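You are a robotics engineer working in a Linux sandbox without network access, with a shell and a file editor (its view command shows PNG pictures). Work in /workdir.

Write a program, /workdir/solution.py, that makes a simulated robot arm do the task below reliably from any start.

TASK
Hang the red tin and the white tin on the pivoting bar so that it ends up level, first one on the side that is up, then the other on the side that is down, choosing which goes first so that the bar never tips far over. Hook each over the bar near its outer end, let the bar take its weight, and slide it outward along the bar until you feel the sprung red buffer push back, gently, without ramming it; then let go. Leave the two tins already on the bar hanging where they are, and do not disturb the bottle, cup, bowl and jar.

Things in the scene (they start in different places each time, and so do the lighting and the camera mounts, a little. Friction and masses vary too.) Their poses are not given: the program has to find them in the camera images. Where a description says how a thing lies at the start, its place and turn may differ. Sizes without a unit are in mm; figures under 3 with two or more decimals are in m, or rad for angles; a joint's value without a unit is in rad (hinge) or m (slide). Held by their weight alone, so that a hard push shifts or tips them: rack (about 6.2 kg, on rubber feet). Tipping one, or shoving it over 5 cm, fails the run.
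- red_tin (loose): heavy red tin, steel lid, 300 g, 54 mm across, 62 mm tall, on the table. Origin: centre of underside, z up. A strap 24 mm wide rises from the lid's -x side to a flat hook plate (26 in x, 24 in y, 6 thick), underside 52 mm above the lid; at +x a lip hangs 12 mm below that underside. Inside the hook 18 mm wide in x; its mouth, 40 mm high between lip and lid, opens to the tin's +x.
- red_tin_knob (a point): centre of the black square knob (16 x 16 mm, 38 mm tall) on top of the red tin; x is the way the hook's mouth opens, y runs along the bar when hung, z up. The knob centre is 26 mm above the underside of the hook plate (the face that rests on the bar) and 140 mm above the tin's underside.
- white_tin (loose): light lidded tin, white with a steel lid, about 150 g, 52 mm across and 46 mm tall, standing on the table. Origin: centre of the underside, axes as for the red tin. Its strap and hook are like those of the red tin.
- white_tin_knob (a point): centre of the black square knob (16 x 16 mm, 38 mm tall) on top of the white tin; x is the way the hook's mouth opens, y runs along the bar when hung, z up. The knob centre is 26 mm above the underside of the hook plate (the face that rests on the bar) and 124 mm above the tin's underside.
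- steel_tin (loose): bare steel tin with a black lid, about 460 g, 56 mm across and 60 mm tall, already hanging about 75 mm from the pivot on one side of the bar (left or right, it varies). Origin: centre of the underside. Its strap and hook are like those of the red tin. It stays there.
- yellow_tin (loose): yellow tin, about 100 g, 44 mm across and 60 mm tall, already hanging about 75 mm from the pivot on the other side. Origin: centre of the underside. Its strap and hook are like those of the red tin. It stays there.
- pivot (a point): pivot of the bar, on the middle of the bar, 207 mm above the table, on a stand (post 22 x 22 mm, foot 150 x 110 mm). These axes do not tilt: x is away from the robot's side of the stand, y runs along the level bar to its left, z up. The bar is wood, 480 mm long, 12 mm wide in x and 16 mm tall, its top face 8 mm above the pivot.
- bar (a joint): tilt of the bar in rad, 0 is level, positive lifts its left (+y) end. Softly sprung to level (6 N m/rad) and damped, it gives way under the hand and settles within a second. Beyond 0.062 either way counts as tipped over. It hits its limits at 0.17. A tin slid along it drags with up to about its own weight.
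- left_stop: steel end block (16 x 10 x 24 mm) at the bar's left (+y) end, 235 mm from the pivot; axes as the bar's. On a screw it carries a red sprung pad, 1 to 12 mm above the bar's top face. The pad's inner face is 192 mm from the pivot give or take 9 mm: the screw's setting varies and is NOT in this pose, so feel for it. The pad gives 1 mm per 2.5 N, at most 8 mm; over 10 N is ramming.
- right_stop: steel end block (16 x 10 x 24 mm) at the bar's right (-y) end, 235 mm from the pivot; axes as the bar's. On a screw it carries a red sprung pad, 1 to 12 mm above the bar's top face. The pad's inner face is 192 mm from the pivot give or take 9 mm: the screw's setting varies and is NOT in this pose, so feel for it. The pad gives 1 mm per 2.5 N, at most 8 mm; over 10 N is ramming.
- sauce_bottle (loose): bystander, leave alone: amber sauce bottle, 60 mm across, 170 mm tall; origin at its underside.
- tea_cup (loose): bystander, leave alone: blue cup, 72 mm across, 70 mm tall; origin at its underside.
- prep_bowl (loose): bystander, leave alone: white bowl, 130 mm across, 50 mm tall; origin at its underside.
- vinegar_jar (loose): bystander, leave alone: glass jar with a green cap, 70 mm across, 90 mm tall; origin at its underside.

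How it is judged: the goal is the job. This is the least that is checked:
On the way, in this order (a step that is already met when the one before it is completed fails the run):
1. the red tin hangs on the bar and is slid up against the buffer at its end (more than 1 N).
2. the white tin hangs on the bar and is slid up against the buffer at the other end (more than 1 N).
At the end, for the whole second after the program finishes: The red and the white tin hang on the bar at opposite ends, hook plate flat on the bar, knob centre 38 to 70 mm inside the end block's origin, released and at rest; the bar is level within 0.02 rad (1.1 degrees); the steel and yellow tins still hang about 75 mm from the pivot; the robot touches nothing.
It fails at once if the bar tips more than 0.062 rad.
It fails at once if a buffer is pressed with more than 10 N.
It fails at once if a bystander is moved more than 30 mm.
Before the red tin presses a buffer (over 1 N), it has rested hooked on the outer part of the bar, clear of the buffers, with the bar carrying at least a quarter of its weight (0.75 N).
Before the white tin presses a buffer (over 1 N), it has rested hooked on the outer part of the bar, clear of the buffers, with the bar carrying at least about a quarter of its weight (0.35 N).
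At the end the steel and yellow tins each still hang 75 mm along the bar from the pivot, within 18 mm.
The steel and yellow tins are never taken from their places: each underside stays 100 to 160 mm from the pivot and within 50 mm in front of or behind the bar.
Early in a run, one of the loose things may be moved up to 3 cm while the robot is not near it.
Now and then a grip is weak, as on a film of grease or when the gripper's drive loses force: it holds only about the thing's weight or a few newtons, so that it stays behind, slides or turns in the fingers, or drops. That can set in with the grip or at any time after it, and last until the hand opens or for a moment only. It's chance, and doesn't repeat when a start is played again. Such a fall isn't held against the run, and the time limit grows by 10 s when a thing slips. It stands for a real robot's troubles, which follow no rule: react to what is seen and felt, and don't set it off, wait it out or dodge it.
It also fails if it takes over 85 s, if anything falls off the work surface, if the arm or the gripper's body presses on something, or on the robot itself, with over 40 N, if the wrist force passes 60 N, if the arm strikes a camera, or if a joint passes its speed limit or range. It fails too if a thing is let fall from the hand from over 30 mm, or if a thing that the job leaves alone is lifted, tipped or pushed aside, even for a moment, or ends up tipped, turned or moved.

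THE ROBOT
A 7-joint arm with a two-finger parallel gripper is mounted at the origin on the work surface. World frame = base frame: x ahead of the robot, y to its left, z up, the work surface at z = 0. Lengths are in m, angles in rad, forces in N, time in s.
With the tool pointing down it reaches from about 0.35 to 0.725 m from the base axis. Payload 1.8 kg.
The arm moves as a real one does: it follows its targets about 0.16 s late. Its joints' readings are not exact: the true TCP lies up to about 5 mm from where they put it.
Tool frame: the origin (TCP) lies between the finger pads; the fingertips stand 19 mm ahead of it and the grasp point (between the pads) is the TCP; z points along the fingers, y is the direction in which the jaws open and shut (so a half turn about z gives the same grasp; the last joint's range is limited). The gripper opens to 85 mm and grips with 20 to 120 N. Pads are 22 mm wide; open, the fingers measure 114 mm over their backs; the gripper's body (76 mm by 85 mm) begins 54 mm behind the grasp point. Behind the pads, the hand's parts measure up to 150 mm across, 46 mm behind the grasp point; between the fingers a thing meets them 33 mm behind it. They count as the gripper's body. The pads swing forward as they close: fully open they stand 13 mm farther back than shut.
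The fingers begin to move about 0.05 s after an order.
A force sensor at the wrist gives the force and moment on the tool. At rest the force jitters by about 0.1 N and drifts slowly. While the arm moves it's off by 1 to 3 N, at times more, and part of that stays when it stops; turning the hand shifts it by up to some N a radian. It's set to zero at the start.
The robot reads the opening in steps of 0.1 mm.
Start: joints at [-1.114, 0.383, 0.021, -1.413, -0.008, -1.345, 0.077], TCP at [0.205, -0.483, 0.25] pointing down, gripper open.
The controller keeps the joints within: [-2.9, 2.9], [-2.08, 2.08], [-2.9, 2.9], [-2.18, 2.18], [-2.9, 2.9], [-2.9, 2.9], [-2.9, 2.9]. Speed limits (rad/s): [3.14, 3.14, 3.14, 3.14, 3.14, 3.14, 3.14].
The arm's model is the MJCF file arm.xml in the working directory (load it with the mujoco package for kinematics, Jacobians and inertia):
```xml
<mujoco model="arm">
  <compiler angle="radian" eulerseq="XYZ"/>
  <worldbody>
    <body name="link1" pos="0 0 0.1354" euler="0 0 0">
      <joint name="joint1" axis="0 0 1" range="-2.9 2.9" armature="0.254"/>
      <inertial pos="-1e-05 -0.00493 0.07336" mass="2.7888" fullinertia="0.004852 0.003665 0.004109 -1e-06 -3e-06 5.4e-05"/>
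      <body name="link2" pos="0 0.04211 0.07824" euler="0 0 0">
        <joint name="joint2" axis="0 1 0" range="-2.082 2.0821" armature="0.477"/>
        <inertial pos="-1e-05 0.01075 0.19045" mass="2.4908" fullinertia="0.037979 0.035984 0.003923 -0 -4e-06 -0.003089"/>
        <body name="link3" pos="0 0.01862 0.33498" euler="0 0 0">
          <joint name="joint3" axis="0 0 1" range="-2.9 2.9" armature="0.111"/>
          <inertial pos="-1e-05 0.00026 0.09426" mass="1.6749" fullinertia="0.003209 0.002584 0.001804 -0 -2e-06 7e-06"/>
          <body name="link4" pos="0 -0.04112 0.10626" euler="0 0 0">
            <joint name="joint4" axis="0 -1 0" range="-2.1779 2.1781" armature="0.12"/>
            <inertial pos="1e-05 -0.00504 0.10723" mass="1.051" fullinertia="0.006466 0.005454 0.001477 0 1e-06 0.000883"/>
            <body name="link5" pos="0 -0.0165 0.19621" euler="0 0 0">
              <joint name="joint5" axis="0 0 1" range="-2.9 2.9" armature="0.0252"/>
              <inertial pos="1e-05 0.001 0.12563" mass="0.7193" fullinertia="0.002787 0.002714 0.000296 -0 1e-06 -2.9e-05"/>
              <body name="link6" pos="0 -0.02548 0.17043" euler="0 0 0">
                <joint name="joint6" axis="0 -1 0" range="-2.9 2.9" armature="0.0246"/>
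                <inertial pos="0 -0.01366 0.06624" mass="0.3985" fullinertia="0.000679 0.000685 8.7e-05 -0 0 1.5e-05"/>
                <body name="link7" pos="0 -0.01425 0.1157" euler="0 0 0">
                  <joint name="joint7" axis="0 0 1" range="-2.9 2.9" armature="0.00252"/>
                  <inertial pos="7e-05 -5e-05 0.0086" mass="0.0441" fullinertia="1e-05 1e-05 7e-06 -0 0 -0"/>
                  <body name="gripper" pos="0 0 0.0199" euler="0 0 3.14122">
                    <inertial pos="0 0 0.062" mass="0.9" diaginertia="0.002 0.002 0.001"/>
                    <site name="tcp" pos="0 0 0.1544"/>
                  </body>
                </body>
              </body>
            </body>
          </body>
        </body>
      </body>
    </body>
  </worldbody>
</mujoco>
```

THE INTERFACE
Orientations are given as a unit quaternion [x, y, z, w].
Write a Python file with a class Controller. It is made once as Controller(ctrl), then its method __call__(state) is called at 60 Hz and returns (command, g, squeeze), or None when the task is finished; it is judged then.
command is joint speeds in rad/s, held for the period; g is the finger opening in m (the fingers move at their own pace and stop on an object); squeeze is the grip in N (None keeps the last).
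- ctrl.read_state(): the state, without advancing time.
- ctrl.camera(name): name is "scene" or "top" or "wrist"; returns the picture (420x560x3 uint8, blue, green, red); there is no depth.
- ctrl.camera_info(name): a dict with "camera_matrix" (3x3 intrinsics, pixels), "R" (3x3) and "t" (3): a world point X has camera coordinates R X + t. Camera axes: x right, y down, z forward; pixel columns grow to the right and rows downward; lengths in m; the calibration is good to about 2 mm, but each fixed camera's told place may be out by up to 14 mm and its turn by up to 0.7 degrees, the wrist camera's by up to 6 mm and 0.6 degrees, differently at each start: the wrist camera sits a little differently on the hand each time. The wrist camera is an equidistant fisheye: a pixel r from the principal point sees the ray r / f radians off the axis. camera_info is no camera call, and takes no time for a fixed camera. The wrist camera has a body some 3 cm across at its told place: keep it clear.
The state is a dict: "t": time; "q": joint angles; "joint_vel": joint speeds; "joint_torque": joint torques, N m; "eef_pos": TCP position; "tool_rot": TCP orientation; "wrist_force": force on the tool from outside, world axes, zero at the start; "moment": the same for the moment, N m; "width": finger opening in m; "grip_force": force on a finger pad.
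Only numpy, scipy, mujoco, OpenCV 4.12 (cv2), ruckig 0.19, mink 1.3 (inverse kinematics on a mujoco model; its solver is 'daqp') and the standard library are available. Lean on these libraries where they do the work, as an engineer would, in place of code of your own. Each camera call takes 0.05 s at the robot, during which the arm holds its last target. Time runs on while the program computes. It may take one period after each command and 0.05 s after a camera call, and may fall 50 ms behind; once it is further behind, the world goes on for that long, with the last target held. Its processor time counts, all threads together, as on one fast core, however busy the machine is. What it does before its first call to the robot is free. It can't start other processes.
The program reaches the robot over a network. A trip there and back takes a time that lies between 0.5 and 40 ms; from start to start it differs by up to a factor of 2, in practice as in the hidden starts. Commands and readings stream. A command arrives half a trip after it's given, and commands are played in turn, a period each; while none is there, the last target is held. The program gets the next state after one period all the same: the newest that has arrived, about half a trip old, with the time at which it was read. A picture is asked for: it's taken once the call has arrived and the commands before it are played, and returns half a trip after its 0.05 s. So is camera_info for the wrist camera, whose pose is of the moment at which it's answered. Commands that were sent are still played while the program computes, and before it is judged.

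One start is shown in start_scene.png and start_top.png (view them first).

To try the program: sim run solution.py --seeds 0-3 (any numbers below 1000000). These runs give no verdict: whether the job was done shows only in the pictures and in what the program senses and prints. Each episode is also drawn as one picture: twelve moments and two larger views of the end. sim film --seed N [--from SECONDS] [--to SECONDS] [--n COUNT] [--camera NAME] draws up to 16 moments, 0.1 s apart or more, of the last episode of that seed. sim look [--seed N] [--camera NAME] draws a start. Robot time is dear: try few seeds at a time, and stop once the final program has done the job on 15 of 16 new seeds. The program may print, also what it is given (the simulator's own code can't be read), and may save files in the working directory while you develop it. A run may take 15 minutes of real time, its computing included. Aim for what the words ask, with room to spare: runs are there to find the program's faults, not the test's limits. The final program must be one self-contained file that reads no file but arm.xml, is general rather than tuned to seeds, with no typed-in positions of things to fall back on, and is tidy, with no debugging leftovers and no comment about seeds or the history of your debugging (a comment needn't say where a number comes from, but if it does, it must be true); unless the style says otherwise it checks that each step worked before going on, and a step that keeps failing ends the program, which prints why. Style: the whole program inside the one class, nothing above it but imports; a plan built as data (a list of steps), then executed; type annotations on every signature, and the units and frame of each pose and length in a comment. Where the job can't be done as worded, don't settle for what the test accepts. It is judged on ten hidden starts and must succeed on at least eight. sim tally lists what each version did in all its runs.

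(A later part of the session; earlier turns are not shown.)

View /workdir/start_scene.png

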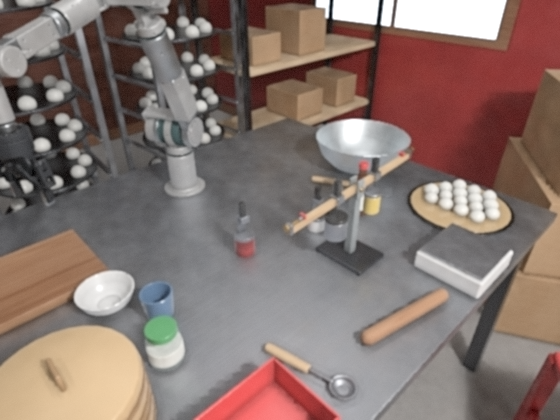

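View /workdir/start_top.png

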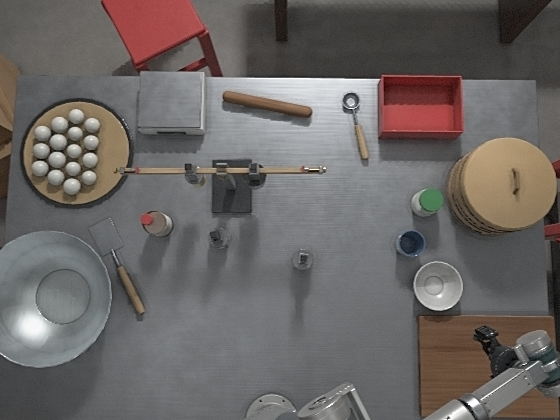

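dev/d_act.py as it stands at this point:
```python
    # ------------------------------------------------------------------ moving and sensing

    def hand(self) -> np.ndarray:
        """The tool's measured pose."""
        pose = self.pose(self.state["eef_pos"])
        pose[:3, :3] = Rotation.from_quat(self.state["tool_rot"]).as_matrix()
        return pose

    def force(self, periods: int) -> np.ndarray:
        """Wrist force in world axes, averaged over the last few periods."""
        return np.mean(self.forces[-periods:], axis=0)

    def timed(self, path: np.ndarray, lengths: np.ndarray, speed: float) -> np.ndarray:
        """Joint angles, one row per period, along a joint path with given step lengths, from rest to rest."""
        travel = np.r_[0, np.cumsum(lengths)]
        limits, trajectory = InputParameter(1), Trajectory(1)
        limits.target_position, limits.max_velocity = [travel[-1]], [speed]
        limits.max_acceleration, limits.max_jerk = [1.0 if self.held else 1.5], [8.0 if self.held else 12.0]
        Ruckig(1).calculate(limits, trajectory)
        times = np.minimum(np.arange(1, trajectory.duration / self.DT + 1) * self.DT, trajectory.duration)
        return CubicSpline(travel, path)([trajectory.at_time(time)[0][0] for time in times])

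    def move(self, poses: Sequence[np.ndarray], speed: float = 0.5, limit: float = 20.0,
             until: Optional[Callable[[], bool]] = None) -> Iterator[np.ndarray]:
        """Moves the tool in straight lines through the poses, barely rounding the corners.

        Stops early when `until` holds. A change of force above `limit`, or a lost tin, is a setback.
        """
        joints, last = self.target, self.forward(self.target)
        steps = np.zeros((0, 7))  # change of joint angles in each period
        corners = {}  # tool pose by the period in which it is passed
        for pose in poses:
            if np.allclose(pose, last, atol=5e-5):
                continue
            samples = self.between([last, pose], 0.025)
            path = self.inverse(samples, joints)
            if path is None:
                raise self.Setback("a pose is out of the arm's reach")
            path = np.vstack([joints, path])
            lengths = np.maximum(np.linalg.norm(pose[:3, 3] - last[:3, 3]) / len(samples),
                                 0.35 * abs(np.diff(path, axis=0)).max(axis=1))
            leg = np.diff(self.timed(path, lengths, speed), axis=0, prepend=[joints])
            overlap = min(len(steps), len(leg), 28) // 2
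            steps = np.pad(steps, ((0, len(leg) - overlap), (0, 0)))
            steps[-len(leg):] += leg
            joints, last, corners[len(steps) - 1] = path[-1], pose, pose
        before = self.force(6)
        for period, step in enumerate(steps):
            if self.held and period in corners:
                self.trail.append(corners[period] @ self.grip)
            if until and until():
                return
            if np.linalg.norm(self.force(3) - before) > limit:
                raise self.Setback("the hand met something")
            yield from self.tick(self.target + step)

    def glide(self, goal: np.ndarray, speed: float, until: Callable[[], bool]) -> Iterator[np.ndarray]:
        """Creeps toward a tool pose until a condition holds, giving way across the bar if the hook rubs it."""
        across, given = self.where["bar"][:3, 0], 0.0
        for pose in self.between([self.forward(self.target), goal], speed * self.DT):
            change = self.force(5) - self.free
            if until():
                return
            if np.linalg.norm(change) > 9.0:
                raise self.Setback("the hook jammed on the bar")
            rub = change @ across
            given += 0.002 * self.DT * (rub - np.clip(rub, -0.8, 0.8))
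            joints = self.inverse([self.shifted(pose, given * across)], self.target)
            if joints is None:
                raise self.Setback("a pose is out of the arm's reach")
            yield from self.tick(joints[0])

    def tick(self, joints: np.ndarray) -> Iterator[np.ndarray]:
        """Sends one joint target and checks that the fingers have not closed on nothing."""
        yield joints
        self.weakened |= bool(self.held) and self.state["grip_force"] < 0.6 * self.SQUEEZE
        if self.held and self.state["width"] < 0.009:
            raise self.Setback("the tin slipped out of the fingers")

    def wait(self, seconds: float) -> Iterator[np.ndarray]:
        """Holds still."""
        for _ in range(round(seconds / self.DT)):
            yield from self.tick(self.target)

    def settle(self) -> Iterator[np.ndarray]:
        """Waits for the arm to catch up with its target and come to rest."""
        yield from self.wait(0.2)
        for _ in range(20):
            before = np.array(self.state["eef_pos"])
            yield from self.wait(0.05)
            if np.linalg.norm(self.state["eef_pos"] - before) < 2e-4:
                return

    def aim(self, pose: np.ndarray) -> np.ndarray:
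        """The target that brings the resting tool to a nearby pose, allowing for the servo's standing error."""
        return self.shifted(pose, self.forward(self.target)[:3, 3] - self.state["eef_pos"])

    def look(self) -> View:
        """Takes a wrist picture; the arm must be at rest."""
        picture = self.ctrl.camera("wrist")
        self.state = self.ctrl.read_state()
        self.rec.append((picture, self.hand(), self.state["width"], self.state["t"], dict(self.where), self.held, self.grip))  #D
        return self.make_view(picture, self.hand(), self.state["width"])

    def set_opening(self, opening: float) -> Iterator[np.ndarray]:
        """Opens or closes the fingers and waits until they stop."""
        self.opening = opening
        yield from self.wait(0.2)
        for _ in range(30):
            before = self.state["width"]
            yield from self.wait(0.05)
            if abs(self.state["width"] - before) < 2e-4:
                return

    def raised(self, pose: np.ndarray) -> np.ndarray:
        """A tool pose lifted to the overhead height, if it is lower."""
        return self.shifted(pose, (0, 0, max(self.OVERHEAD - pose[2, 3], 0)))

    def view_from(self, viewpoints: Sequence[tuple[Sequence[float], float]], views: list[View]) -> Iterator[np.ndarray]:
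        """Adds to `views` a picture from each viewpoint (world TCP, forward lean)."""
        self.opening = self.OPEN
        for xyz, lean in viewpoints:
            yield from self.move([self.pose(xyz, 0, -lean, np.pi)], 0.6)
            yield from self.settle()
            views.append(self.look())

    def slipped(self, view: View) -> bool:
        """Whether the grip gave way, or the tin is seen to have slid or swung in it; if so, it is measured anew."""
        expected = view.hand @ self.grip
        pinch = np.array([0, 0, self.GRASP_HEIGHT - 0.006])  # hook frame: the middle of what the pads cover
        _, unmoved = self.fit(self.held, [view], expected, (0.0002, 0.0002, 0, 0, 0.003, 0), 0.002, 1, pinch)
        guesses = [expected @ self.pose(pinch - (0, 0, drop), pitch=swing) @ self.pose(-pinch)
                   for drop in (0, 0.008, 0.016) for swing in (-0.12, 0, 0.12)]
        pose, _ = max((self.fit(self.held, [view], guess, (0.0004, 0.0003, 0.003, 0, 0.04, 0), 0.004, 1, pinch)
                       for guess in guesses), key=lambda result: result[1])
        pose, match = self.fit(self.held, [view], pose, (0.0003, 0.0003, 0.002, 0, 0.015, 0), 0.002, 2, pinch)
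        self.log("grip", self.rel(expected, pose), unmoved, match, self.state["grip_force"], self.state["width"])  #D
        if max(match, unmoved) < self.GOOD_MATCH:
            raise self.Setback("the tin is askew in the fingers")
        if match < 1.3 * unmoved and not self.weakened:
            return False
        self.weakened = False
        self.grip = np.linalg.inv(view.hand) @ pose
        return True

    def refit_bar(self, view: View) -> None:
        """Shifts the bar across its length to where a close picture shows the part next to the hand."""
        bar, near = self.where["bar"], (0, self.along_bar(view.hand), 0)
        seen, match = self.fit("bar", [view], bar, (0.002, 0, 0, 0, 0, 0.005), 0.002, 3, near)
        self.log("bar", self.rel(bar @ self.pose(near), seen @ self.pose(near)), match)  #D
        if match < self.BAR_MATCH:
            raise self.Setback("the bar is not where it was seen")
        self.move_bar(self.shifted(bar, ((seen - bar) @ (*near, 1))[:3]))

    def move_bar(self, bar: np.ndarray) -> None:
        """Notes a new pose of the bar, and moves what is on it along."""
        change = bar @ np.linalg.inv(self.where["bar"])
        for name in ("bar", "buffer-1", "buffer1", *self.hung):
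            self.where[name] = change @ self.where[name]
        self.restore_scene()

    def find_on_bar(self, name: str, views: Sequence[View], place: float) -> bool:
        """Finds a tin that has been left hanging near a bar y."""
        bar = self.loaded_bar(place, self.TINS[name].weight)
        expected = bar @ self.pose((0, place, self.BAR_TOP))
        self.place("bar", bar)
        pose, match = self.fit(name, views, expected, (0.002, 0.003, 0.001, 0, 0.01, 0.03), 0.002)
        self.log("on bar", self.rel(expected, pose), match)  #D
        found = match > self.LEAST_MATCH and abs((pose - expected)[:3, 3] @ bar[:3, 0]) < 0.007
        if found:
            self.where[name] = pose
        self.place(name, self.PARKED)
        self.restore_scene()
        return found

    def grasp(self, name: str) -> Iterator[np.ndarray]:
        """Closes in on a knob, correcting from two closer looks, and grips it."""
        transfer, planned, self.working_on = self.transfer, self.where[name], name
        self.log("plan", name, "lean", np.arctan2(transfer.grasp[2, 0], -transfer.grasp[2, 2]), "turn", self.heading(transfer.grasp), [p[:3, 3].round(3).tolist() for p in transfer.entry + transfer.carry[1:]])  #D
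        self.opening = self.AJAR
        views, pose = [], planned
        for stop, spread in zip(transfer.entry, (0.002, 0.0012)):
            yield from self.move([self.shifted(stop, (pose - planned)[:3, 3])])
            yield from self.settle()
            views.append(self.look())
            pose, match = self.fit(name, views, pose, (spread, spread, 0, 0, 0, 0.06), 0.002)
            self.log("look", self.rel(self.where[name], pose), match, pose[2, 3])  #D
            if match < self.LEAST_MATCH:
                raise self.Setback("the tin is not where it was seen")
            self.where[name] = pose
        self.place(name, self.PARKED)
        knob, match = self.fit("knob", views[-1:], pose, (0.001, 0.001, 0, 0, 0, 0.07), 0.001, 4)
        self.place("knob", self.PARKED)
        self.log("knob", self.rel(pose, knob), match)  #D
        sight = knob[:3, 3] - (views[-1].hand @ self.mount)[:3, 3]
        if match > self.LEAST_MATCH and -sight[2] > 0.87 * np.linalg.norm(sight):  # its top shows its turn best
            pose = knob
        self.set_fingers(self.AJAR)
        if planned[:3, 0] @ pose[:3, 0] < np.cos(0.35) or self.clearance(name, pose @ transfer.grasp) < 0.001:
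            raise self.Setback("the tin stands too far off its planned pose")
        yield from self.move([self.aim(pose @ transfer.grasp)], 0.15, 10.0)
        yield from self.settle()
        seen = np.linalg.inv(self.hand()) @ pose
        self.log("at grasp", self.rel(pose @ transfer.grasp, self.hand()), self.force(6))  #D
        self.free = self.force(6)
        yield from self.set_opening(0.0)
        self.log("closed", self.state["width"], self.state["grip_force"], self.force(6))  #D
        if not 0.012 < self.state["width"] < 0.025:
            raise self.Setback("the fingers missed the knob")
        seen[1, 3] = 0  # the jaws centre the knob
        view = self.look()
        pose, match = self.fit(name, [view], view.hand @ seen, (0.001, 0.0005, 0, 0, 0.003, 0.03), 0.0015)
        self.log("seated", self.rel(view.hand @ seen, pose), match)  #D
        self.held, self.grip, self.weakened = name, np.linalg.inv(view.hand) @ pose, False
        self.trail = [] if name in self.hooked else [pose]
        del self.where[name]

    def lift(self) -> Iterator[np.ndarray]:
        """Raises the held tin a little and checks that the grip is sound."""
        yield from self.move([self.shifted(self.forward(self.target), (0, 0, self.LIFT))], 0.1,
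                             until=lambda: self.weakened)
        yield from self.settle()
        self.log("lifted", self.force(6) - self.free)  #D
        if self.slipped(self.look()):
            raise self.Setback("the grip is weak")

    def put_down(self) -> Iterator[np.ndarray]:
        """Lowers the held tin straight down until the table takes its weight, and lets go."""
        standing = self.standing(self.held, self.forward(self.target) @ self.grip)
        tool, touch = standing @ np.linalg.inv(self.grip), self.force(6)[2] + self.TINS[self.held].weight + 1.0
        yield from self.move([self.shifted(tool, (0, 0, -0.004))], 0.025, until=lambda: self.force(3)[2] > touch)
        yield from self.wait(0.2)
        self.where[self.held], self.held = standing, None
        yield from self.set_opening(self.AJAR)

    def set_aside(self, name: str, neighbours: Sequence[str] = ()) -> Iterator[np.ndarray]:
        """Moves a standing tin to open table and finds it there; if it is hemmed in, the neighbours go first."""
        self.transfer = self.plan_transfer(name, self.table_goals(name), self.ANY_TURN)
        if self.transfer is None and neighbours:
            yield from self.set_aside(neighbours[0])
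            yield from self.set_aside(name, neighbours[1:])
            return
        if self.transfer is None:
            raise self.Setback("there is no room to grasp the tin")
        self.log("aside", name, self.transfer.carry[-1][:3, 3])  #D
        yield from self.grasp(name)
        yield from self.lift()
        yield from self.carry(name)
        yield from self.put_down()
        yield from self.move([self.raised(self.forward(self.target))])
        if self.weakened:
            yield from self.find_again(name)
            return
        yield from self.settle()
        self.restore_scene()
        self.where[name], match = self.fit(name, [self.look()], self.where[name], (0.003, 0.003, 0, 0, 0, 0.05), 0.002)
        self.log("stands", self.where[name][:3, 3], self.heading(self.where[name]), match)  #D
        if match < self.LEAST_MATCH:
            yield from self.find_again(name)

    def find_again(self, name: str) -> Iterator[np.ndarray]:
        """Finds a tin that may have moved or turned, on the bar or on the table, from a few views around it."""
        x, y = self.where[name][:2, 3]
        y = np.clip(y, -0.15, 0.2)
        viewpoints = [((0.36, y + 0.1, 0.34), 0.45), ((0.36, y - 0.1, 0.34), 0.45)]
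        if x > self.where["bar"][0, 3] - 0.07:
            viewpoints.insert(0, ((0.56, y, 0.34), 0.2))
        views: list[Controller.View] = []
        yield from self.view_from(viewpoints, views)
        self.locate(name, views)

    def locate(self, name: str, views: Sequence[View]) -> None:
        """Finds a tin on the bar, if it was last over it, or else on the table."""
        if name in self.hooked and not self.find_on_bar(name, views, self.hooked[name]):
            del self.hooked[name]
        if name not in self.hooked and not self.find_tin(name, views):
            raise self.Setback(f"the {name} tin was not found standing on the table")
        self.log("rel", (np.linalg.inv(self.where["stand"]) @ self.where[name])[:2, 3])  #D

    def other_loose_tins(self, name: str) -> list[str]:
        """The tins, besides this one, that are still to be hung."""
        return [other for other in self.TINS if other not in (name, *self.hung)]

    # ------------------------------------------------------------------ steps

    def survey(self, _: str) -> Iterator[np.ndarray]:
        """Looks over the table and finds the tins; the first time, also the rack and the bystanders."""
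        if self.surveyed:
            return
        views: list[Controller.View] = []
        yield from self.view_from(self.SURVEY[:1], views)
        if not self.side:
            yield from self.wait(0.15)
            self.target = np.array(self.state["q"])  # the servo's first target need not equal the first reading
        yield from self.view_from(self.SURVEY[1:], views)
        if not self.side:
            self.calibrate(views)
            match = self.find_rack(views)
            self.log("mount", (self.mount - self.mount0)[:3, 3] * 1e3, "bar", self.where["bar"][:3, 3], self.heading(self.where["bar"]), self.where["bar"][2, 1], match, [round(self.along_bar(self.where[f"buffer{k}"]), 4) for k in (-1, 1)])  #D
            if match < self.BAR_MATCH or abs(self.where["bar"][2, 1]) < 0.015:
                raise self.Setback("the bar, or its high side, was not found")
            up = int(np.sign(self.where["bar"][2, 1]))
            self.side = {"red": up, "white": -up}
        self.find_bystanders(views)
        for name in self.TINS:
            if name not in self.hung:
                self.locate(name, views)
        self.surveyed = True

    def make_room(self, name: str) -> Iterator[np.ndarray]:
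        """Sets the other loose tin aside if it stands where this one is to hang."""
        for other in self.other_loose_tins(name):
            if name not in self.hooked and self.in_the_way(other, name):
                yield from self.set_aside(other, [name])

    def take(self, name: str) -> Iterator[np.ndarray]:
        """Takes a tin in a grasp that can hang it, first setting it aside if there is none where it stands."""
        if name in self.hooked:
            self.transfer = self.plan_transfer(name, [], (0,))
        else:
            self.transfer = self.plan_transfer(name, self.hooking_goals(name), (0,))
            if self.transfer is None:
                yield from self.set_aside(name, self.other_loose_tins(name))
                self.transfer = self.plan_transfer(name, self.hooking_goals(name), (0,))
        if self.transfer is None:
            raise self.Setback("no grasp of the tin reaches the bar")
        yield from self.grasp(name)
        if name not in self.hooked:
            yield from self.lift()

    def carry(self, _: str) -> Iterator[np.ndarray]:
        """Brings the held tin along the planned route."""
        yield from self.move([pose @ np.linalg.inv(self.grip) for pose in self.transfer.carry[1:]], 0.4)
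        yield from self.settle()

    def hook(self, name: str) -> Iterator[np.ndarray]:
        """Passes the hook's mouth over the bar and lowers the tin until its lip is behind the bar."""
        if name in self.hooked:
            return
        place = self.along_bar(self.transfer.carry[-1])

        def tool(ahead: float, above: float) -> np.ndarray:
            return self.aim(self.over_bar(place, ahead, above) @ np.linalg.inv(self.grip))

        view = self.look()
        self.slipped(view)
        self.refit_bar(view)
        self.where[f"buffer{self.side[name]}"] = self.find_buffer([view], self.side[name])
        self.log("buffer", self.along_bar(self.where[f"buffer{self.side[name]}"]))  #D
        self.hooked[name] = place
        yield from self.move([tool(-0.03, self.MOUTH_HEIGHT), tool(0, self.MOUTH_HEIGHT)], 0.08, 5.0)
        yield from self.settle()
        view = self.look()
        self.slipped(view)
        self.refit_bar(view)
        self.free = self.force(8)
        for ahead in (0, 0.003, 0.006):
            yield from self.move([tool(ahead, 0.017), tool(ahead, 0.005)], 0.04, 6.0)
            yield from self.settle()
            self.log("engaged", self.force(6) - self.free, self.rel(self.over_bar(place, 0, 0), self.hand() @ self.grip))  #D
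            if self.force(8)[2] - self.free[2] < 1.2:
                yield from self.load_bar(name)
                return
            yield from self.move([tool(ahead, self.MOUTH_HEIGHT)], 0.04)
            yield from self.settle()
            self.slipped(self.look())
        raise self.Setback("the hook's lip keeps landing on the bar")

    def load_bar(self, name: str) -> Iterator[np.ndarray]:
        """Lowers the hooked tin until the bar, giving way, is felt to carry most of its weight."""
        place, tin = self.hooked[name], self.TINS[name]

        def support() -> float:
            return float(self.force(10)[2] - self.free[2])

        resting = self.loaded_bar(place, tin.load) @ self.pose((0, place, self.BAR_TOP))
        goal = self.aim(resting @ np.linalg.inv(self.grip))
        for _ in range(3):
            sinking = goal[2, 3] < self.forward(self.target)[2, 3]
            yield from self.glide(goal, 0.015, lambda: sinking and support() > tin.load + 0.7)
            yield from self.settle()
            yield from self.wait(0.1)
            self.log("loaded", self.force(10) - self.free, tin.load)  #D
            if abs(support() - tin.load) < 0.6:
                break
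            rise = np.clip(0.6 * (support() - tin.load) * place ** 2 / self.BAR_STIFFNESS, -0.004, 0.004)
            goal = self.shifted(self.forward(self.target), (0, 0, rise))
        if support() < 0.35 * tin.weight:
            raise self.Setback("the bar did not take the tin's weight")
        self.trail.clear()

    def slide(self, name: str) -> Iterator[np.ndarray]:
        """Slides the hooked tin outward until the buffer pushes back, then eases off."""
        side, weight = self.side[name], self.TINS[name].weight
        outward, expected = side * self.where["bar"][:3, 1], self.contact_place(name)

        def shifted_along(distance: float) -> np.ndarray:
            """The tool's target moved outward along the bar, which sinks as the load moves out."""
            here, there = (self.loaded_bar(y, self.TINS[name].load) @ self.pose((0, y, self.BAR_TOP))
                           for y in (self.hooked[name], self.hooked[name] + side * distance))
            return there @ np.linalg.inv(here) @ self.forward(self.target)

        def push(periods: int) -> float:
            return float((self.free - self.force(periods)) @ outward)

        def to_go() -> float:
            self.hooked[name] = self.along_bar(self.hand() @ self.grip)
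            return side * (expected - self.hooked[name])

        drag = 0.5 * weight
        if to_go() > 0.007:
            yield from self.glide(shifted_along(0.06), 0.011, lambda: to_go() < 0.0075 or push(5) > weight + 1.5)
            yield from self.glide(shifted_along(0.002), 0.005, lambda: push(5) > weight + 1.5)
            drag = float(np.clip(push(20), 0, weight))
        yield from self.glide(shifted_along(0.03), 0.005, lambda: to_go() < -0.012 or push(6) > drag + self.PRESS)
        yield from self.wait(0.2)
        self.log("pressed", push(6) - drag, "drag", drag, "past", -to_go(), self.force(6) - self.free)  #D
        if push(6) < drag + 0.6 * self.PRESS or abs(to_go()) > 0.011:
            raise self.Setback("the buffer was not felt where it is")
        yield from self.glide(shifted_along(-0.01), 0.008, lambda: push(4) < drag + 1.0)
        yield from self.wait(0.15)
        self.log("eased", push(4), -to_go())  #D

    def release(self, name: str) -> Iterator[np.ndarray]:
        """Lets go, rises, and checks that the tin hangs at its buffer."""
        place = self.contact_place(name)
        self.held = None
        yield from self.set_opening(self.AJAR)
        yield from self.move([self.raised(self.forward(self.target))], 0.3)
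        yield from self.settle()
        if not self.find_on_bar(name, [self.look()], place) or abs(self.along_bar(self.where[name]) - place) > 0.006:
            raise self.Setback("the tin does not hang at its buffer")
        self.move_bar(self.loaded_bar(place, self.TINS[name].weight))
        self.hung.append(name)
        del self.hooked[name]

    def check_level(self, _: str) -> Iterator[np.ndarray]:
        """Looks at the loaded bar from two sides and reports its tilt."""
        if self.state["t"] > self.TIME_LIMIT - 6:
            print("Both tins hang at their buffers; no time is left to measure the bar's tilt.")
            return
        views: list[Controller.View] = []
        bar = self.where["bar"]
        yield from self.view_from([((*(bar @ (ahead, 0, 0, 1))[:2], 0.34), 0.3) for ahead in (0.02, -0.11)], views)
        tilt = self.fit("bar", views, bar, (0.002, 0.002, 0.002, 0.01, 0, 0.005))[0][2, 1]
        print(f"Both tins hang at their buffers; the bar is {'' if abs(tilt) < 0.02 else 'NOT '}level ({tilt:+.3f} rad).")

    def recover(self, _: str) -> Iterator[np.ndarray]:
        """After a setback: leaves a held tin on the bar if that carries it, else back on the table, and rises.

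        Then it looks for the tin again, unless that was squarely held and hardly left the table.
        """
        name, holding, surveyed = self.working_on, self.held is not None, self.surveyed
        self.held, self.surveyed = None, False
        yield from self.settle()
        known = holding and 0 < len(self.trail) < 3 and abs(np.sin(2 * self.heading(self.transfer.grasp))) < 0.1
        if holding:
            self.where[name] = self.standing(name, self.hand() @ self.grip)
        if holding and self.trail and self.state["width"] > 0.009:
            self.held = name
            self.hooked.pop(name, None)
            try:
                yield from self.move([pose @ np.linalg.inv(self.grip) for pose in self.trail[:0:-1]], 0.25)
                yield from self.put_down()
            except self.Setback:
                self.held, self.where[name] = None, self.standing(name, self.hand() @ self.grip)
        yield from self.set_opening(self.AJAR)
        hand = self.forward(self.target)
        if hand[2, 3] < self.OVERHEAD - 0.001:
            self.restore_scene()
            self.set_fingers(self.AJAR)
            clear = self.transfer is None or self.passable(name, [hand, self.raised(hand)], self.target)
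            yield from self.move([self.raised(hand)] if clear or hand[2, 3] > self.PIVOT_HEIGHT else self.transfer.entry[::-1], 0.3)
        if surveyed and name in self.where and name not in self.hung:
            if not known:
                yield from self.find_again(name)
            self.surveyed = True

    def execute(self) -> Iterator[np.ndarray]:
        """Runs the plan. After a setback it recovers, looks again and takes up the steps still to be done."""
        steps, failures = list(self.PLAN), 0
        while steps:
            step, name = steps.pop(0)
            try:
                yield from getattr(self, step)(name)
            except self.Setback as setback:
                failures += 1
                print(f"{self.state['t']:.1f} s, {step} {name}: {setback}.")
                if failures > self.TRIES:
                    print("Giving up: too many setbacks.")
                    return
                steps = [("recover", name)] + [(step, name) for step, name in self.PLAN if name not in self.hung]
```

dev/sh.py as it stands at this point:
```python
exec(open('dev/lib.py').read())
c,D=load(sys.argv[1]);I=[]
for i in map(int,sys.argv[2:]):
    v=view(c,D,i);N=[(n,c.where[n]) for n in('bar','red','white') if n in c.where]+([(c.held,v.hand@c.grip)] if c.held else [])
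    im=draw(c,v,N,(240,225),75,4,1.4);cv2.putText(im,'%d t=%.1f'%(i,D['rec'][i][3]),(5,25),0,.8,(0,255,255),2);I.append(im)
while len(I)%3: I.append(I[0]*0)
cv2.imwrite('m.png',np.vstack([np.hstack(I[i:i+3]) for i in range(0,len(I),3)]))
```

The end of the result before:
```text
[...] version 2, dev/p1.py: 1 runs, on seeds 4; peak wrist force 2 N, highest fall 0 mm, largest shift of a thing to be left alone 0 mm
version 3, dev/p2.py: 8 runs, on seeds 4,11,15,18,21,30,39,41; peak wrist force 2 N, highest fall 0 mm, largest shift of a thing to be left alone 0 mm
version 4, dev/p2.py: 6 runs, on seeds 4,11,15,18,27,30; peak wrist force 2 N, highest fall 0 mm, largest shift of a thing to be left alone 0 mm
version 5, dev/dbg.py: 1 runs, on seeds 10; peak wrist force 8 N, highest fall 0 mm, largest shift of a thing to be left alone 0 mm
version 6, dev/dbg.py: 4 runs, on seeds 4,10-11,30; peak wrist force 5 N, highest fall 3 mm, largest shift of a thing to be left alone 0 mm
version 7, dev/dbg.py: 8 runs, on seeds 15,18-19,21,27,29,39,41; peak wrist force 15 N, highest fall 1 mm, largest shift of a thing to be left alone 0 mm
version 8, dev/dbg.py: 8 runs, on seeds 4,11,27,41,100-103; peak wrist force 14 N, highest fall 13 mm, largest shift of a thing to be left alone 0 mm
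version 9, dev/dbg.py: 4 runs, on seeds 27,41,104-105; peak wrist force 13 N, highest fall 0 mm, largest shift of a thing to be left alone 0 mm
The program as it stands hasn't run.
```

```bash
cd /workdir; python - <<'P'
p='dev/d_act.py'; s=open(p).read()
def rep(a,b):
    global s
    assert s.count(a)==1,a
    s=s.replace(a,b)
rep('''            self.side = {"red": up, "white": -up}
        self.find_bystanders(views)
''','''            self.side = {"red": up, "white": -up}
            self.find_bystanders(views)
''')
rep('''        if name in self.hooked:
            self.transfer = self.plan_transfer(name, [], (0,))
        else:
            self.transfer = self.plan_transfer(name, self.hooking_goals(name), (0,))
            if self.transfer is None:
                yield from self.set_aside(name, self.other_loose_tins(name))
                self.transfer = self.plan_transfer(name, self.hooking_goals(name), (0,))
        if self.transfer is None:
            raise self.Setback("no grasp of the tin reaches the bar")
        yield from self.grasp(name)
        if name not in self.hooked:
            yield from self.lift()
''','''        if name in self.hooked:
            yield from self.take_on_bar(name)
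            return
        self.transfer = self.plan_transfer(name, self.hooking_goals(name), (0,))
        if self.transfer is None:
            yield from self.set_aside(name, self.other_loose_tins(name))
            self.transfer = self.plan_transfer(name, self.hooking_goals(name), (0,))
        yield from self.grasp(name)
        yield from self.lift()
''')
rep('''        if self.transfer is None:
            raise self.Setback("there is no room to grasp the tin")
        self.log("aside", name, self.transfer.carry[-1][:3, 3])  #D
''','''        self.log("aside", name, self.transfer and self.transfer.carry[-1][:3, 3])  #D
''')
rep('''        transfer, planned, self.working_on = self.transfer, self.where[name], name
''','''        transfer, planned, self.working_on = self.transfer, self.where[name], name
        if transfer is None:
            raise self.Setback(f"there is no room, within reach, to grasp and move the {name} tin")
''')
rep('''    def lift(self)''','''    def take_on_bar(self, name: str) -> Iterator[np.ndarray]:
        """Grips again a tin that was left hanging, and weighing the bar down, before it was finished."""
        unloaded = self.where["bar"]
        self.move_bar(self.loaded_bar(self.hooked[name], self.TINS[name].weight))
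        try:
            self.transfer = self.plan_transfer(name, [], (0,))
            yield from self.grasp(name)
        finally:
            self.move_bar(unloaded)

    def lift(self)''')
a=s.index('    def recover(self');b=s.index('    def execute(self')
s=s[:a]+'''    def recover(self, _: str) -> Iterator[np.ndarray]:
        """After a setback: lets go of any tin in the hand, rises, and looks for the tin again if it may have moved."""
        name, surveyed, known = self.working_on, self.surveyed, False
        self.surveyed = False
        if self.held:
            height = (self.hand() @ self.grip)[2, 3] - self.standing_height(name)
            known = height < 1.5 * self.LIFT and abs(np.sin(2 * self.heading(self.transfer.grasp))) < 0.1
            yield from self.put_back(name)
        yield from self.set_opening(self.AJAR)
        hand = self.forward(self.target)
        route = [self.raised(hand)]
        self.restore_scene()
        self.set_fingers(self.AJAR)
        if self.transfer and hand[2, 3] < self.PIVOT_HEIGHT and not self.passable(name, [hand, *route], self.target):
            route = self.transfer.entry[::-1]
        yield from self.move(route, 0.3)
        if surveyed and name in self.where and name not in self.hung:
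            if not known:
                yield from self.find_again(name)
            self.surveyed = True

'''+s[b:]
rep('''    def set_aside(self''','''    def put_back(self, name: str) -> Iterator[np.ndarray]:
        """Returns the held tin to the table the way it came, unless it is gone or the bar carries it."""
        try:
            yield from self.settle()
            if self.trail:
                yield from self.move([pose @ np.linalg.inv(self.grip) for pose in self.trail[:0:-1]], 0.25)
                self.hooked.pop(name, None)
                yield from self.put_down()
        except self.Setback as setback:
            print(f"{self.state['t']:.1f} s, the {name} tin was not put back: {setback}.")
        if self.held:
            self.where[name], self.held = self.standing(name, self.hand() @ self.grip), None

    def set_aside(self''')
open(p,'w').write(s)
P
grep -n "def recover" -A22 dev/d_act.py
```

```text
468:    def recover(self, _: str) -> Iterator[np.ndarray]:
469-        """After a setback: lets go of any tin in the hand, rises, and looks for the tin again if it may have moved."""
470-        name, surveyed, known = self.working_on, self.surveyed, False
471-        self.surveyed = False
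472-        if self.held:
473-            height = (self.hand() @ self.grip)[2, 3] - self.standing_height(name)
474-            known = height < 1.5 * self.LIFT and abs(np.sin(2 * self.heading(self.transfer.grasp))) < 0.1
475-            yield from self.put_back(name)
476-        yield from self.set_opening(self.AJAR)
477-        hand = self.forward(self.target)
478-        route = [self.raised(hand)]
479-        self.restore_scene()
480-        self.set_fingers(self.AJAR)
481-        if self.transfer and hand[2, 3] < self.PIVOT_HEIGHT and not self.passable(name, [hand, *route], self.target):
482-            route = self.transfer.entry[::-1]
483-        yield from self.move(route, 0.3)
484-        if surveyed and name in self.where and name not in self.hung:
485-            if not known:
486-                yield from self.find_again(name)
487-            self.surveyed = True
488-
489-    def execute(self) -> Iterator[np.ndarray]:
490-        """Runs the plan. After a setback it recovers, looks again and takes up the steps still to be done."""
```

```bash
cd /workdir; cat > dev/inject.py <<'P'

def _wrap(step, tin, period, kind):
    plain = getattr(Controller, step)
    def wrapped(self, name):
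        done = self.__dict__.setdefault("done", set())
        for i, q in enumerate(plain(self, name)):
            if name == tin and (step, tin) not in done:
                if i == period:
                    print("INJECT", step, tin, kind, self.state["t"])
                    if kind == "fail":
                        done.add((step, tin)); raise self.Setback("injected")
                    self.opening = 0.022
                if i == period + 20:
                    self.opening = 0.0; done.add((step, tin))
            yield q
    setattr(Controller, step, wrapped)
P
cat dev/[a-d]_*.py dev/inject.py > dev/i1.py; echo '_wrap("carry","red",75,"drop"); _wrap("slide","white",50,"fail")' >> dev/i1.py
cat dev/[a-d]_*.py dev/inject.py > dev/i2.py; echo '_wrap("hook","red",75,"drop"); _wrap("hook","white",2,"drop")' >> dev/i2.py
sim run dev/i1.py --seeds 104 > oi1.txt; sim run dev/i2.py --seeds 105 > oi2.txt; cat oi1.txt oi2.txt | grep -vE " (votes|at grasp|closed|look|buffer|lifted|knob|seated|eased|grip d) ?" | cut -c1-170
```

```text
seed 104: ran (47.12 s, 2.49 s of it while the program computed)
  peaks (forces smoothed over 0.04 s; joint_speed as a share of its limit): {'wrist_N': 4.45, 'joint_speed': 0.5}
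  printed:
    7.9 mount [3.2664 2.1443 1.45  ] bar [0.6132 0.0793 0.2078] -0.1 -0.0467 0.5137 [-0.188, 0.188]
    7.9 red found [0.4729 0.0385 0.1129] -0.2828 0.3108 5
    7.9 rel [-0.1355 -0.0546]
    7.9 white found [ 0.4348 -0.1113  0.0968] 0.1 0.2433 3
    7.9 rel [-0.1585 -0.2075]
    7.9 plan red lean 0.2 turn 0.0 [[0.473, 0.039, 0.31], [0.473, 0.039, 0.194], [0.473, 0.039, 0.135], [0.473, 0.039, 0.239], [0.548, -0.071, 0.245], [0.548, -0.071, 0.2
    INJECT carry red drop 15.1833
    15.7 s, carry red: the tin slipped out of the fingers.
    15.7 s, the red tin was not put back: the tin slipped out of the fingers.
    20.5 red found [ 0.5093 -0.0621  0.1117] -0.9227 0.1242 3
    20.5 s, recover red: the red tin was not found standing on the table.
    28.6 red found [ 0.5077 -0.0674  0.1112] 0.7971 0.113 5
    28.6 s, survey table: the red tin was not found standing on the table.
    36.9 red found [ 0.508  -0.0671  0.1121] 0.8746 0.1236 5
    36.9 s, survey table: the red tin was not found standing on the table.
    45.2 red found [ 0.7506 -0.349   0.1149] 0.2028 0.1111 3
    45.2 s, survey table: the red tin was not found standing on the table.
    Giving up: too many setbacks.
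    dump abc335
seed 104 drawn, picture: /workdir/pics/film_42_104.png
1 run
seed 105: ran (63.81 s, 1.82 s of it while the program computed)
  peaks (forces smoothed over 0.04 s; joint_speed as a share of its limit): {'wrist_N': 4.62, 'joint_speed': 0.5}
  printed:
    7.9 mount [-0.0138 -4.7265  1.9602] bar [0.6358 0.0374 0.2074] 0.0106 0.0353 0.554 [-0.19, 0.19]
    7.9 red found [ 0.4275 -0.1706  0.1098] -0.3483 0.3267 5
    7.9 rel [-0.2105 -0.2058]
    7.9 white found [0.4965 0.0853 0.0975] 0.2141 0.2594 5
    7.9 rel [-0.1387  0.0494]
    7.9 plan red lean 0.2 turn 0.0 [[0.427, -0.171, 0.31], [0.427, -0.171, 0.193], [0.427, -0.171, 0.134], [0.427, -0.171, 0.299], [0.584, 0.196, 0.3], [0.584, 0.196, 0.2
    17.0 bar d[-0.5 -0.0 0.0]mm r[-0.000 -0.000 0.007] 0.5742
    18.4 bar d[-0.7 -0.0 0.0]mm r[-0.000 0.000 0.013] 0.469
    INJECT hook red drop 18.425
    18.9 s, hook red: the tin slipped out of the fingers.
    18.9 s, the red tin was not put back: the tin slipped out of the fingers.
    23.7 on bar d[-1.3 5.2 1.7]mm r[-0.000 -0.012 -0.008] 0.3781
    23.7 rel [-0.0025  0.1654]
    23.7 plan red lean 0.1 turn 0.0 [[0.631, 0.204, 0.31], [0.631, 0.204, 0.289]]
    31.4 pressed 2.9893 drag 0.7421 past 0.0014 [-0.2489 -3.721  -0.4411]
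    34.2 on bar d[-1.3 0.4 -0.9]mm r[-0.000 -0.006 -0.082] 0.3537
    34.2 plan white lean 0.2 turn 0.0 [[0.496, 0.085, 0.31], [0.496, 0.085, 0.177], [0.497, 0.085, 0.118], [0.497, 0.085, 0.239], [0.586, -0.122, 0.245], [0.586, -0.122, 
    39.2 s, take white: the grip is weak.
    42.0 plan white lean 0.2 turn 0.0 [[0.494, 0.085, 0.31], [0.494, 0.085, 0.177], [0.494, 0.085, 0.118], [0.494, 0.085, 0.239], [0.586, -0.122, 0.245], [0.586, -0.122, 
    48.3 bar d[0.3 -0.0 0.0]mm r[0.000 -0.000 0.005] 0.577
    INJECT hook white drop 48.4
    48.9 s, hook white: the tin slipped out of the fingers.
    48.9 s, the white tin was not put back: the tin slipped out of the fingers.
    54.0 on bar d[-0.8 1.9 -0.3]mm r[0.000 -0.016 -0.009] 0.0279
    54.0 white found [ 0.4184 -0.2135  0.0938] 0.437 0.1277 3
    54.0 s, recover white: the white tin was not found standing on the table.
    62.0 white found [ 0.514  -0.1569  0.1017] 0.483 0.124 3
    62.0 s, survey table: the white tin was not found standing on the table.
    Giving up: too many setbacks.
    dump 8a7f31
seed 105 drawn, picture: /workdir/pics/film_43_105.png
1 run
```

View /workdir/pics/film_42_104.png

View /workdir/pics/film_43_105.png

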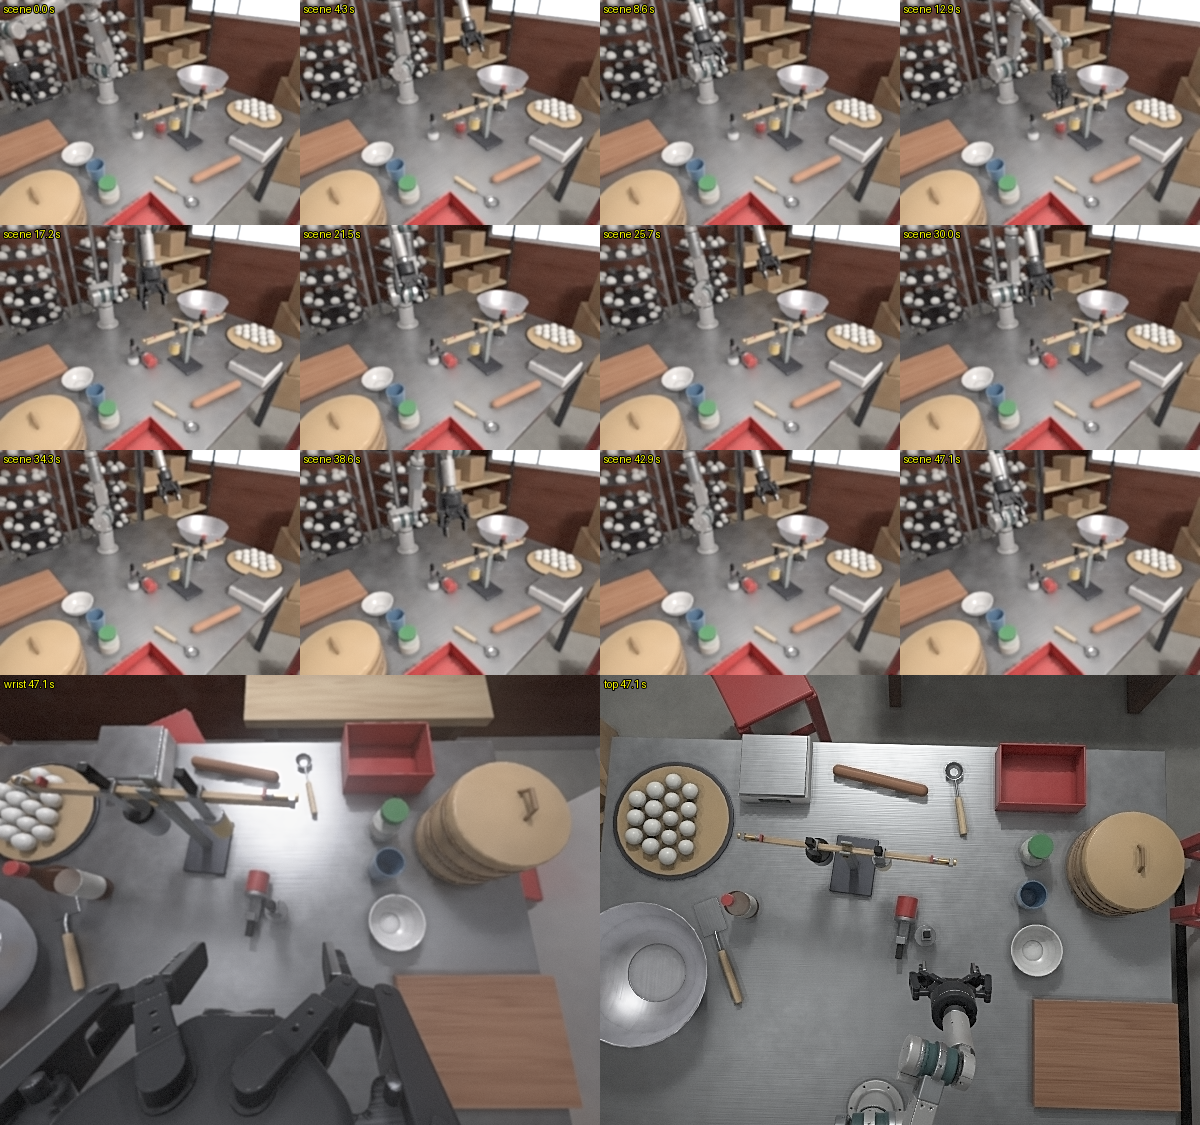

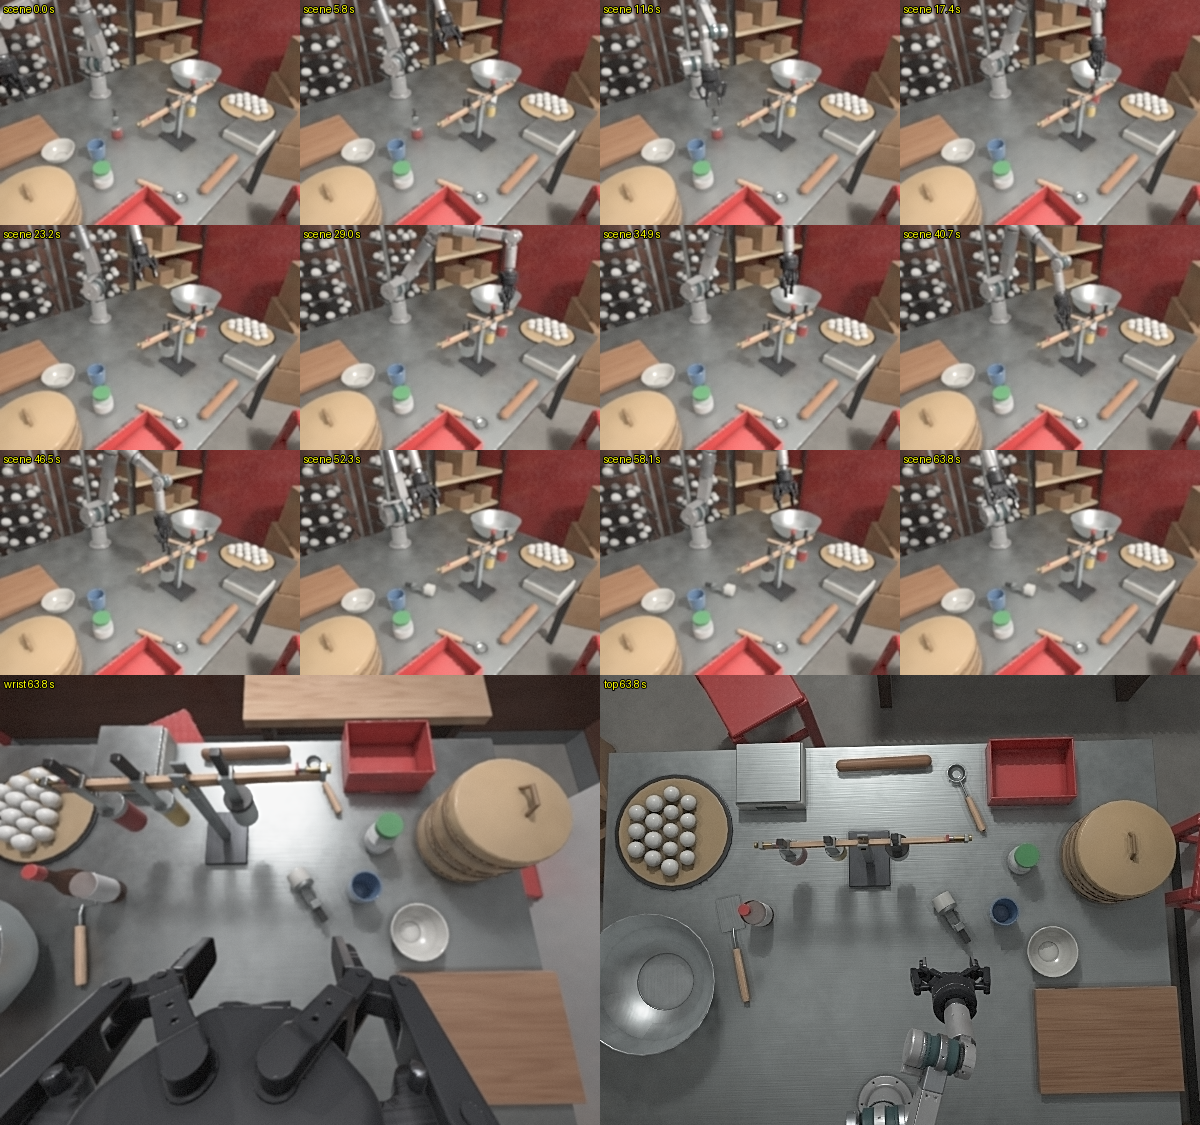

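```bash
cd /workdir; mv data/r_abc335.pkl data/run9104.pkl; mv data/r_8a7f31.pkl data/run9105.pkl; cat > dev/tl.py <<'P'
exec(open('dev/lib.py').read())
ims=[]
for s,name,g in ((9104,'red',(0.46,-0.07,np.pi+0.1)),(9105,'white',(0.44,-0.2,np.pi+0.5))):
    c,D=load(s); print([(i,round(r[3],1)) for i,r in enumerate(D['rec'])])
    n=len(D['rec']); vs=[view(c,D,i) for i in range(n-5,n)]
    c.where.pop(name,None)
    best=None
    for dx in np.arange(-.04,.041,.01):
      for dy in np.arange(-.04,.041,.01):
        for dyaw in (-.3,0,.3):
            T=c.pose((g[0]+dx,g[1]+dy,0.026),g[2]+dyaw+np.pi,-np.pi/2)
            r=c.fit(name,vs,T,(.002,.004,.004,.08,.05,.1),.008,1)
            if best is None or r[1]>best[1]: best=r
    for k in range(3): best=c.fit(name,vs,best[0],(.002,.002,.002,.04,.04,.15),.003,3)
    print(best, c.where['bar'][:3,3])
    for v in (vs[0],vs[3],vs[4]):
        ctr=c.project(v,best[0][:3,3][None]-0.03*best[0][:3,2])[0]
        ims.append(np.vstack([draw(c,v,[],ctr,55,4),draw(c,v,[(name,best[0])],ctr,55,4)]))
cv2.imwrite('m.png',np.vstack([np.hstack(ims[:3]),np.hstack(ims[3:])]))
P
time python dev/tl.py
```

```text
[(0, 2.0), (1, 3.4), (2, 5.2), (3, 6.4), (4, 7.9), (5, 10.6), (6, 11.8), (7, 13.0), (8, 13.9), (9, 17.6), (10, 19.0), (11, 20.5), (12, 22.7), (13, 24.0), (14, 25.9), (15, 27.1), (16, 28.6), (17, 31.0), (18, 32.4), (19, 34.2), (20, 35.4), (21, 36.9), (22, 39.4), (23, 40.7), (24, 42.6), (25, 43.7), (26, 45.2)]
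(array([[ 0.0246,  0.1143, -0.9931,  0.4188],
       [ 0.2321,  0.9656,  0.1168, -0.0506],
       [ 0.9724, -0.2334, -0.0028,  0.0275],
       [ 0.    ,  0.    ,  0.    ,  1.    ]]), 0.37630602717399597) [0.6132 0.0793 0.2078]
[(0, 2.0), (1, 3.4), (2, 5.2), (3, 6.4), (4, 7.9), (5, 10.2), (6, 11.4), (7, 12.5), (8, 13.5), (9, 17.0), (10, 18.4), (11, 20.9), (12, 22.2), (13, 23.7), (14, 25.6), (15, 26.5), (16, 27.7), (17, 34.2), (18, 35.9), (19, 37.1), (20, 38.3), (21, 39.2), (22, 42.6), (23, 44.0), (24, 45.1), (25, 46.0), (26, 48.3), (27, 50.8), (28, 52.4), (29, 54.0), (30, 56.2), (31, 57.5), (32, 59.4), (33, 60.5), (34, 62.0)]
(array([[ 0.1119, -0.5031, -0.857 ,  0.4474],
       [-0.1301,  0.8476, -0.5145, -0.1985],
       [ 0.9852,  0.169 ,  0.0294,  0.0291],
       [ 0.    ,  0.    ,  0.    ,  1.    ]]), 0.3136264383792877) [0.6348 0.0374 0.2074]

real	0m6.980s
user	0m8.677s
sys	0m0.224s
```

View /workdir/m.png

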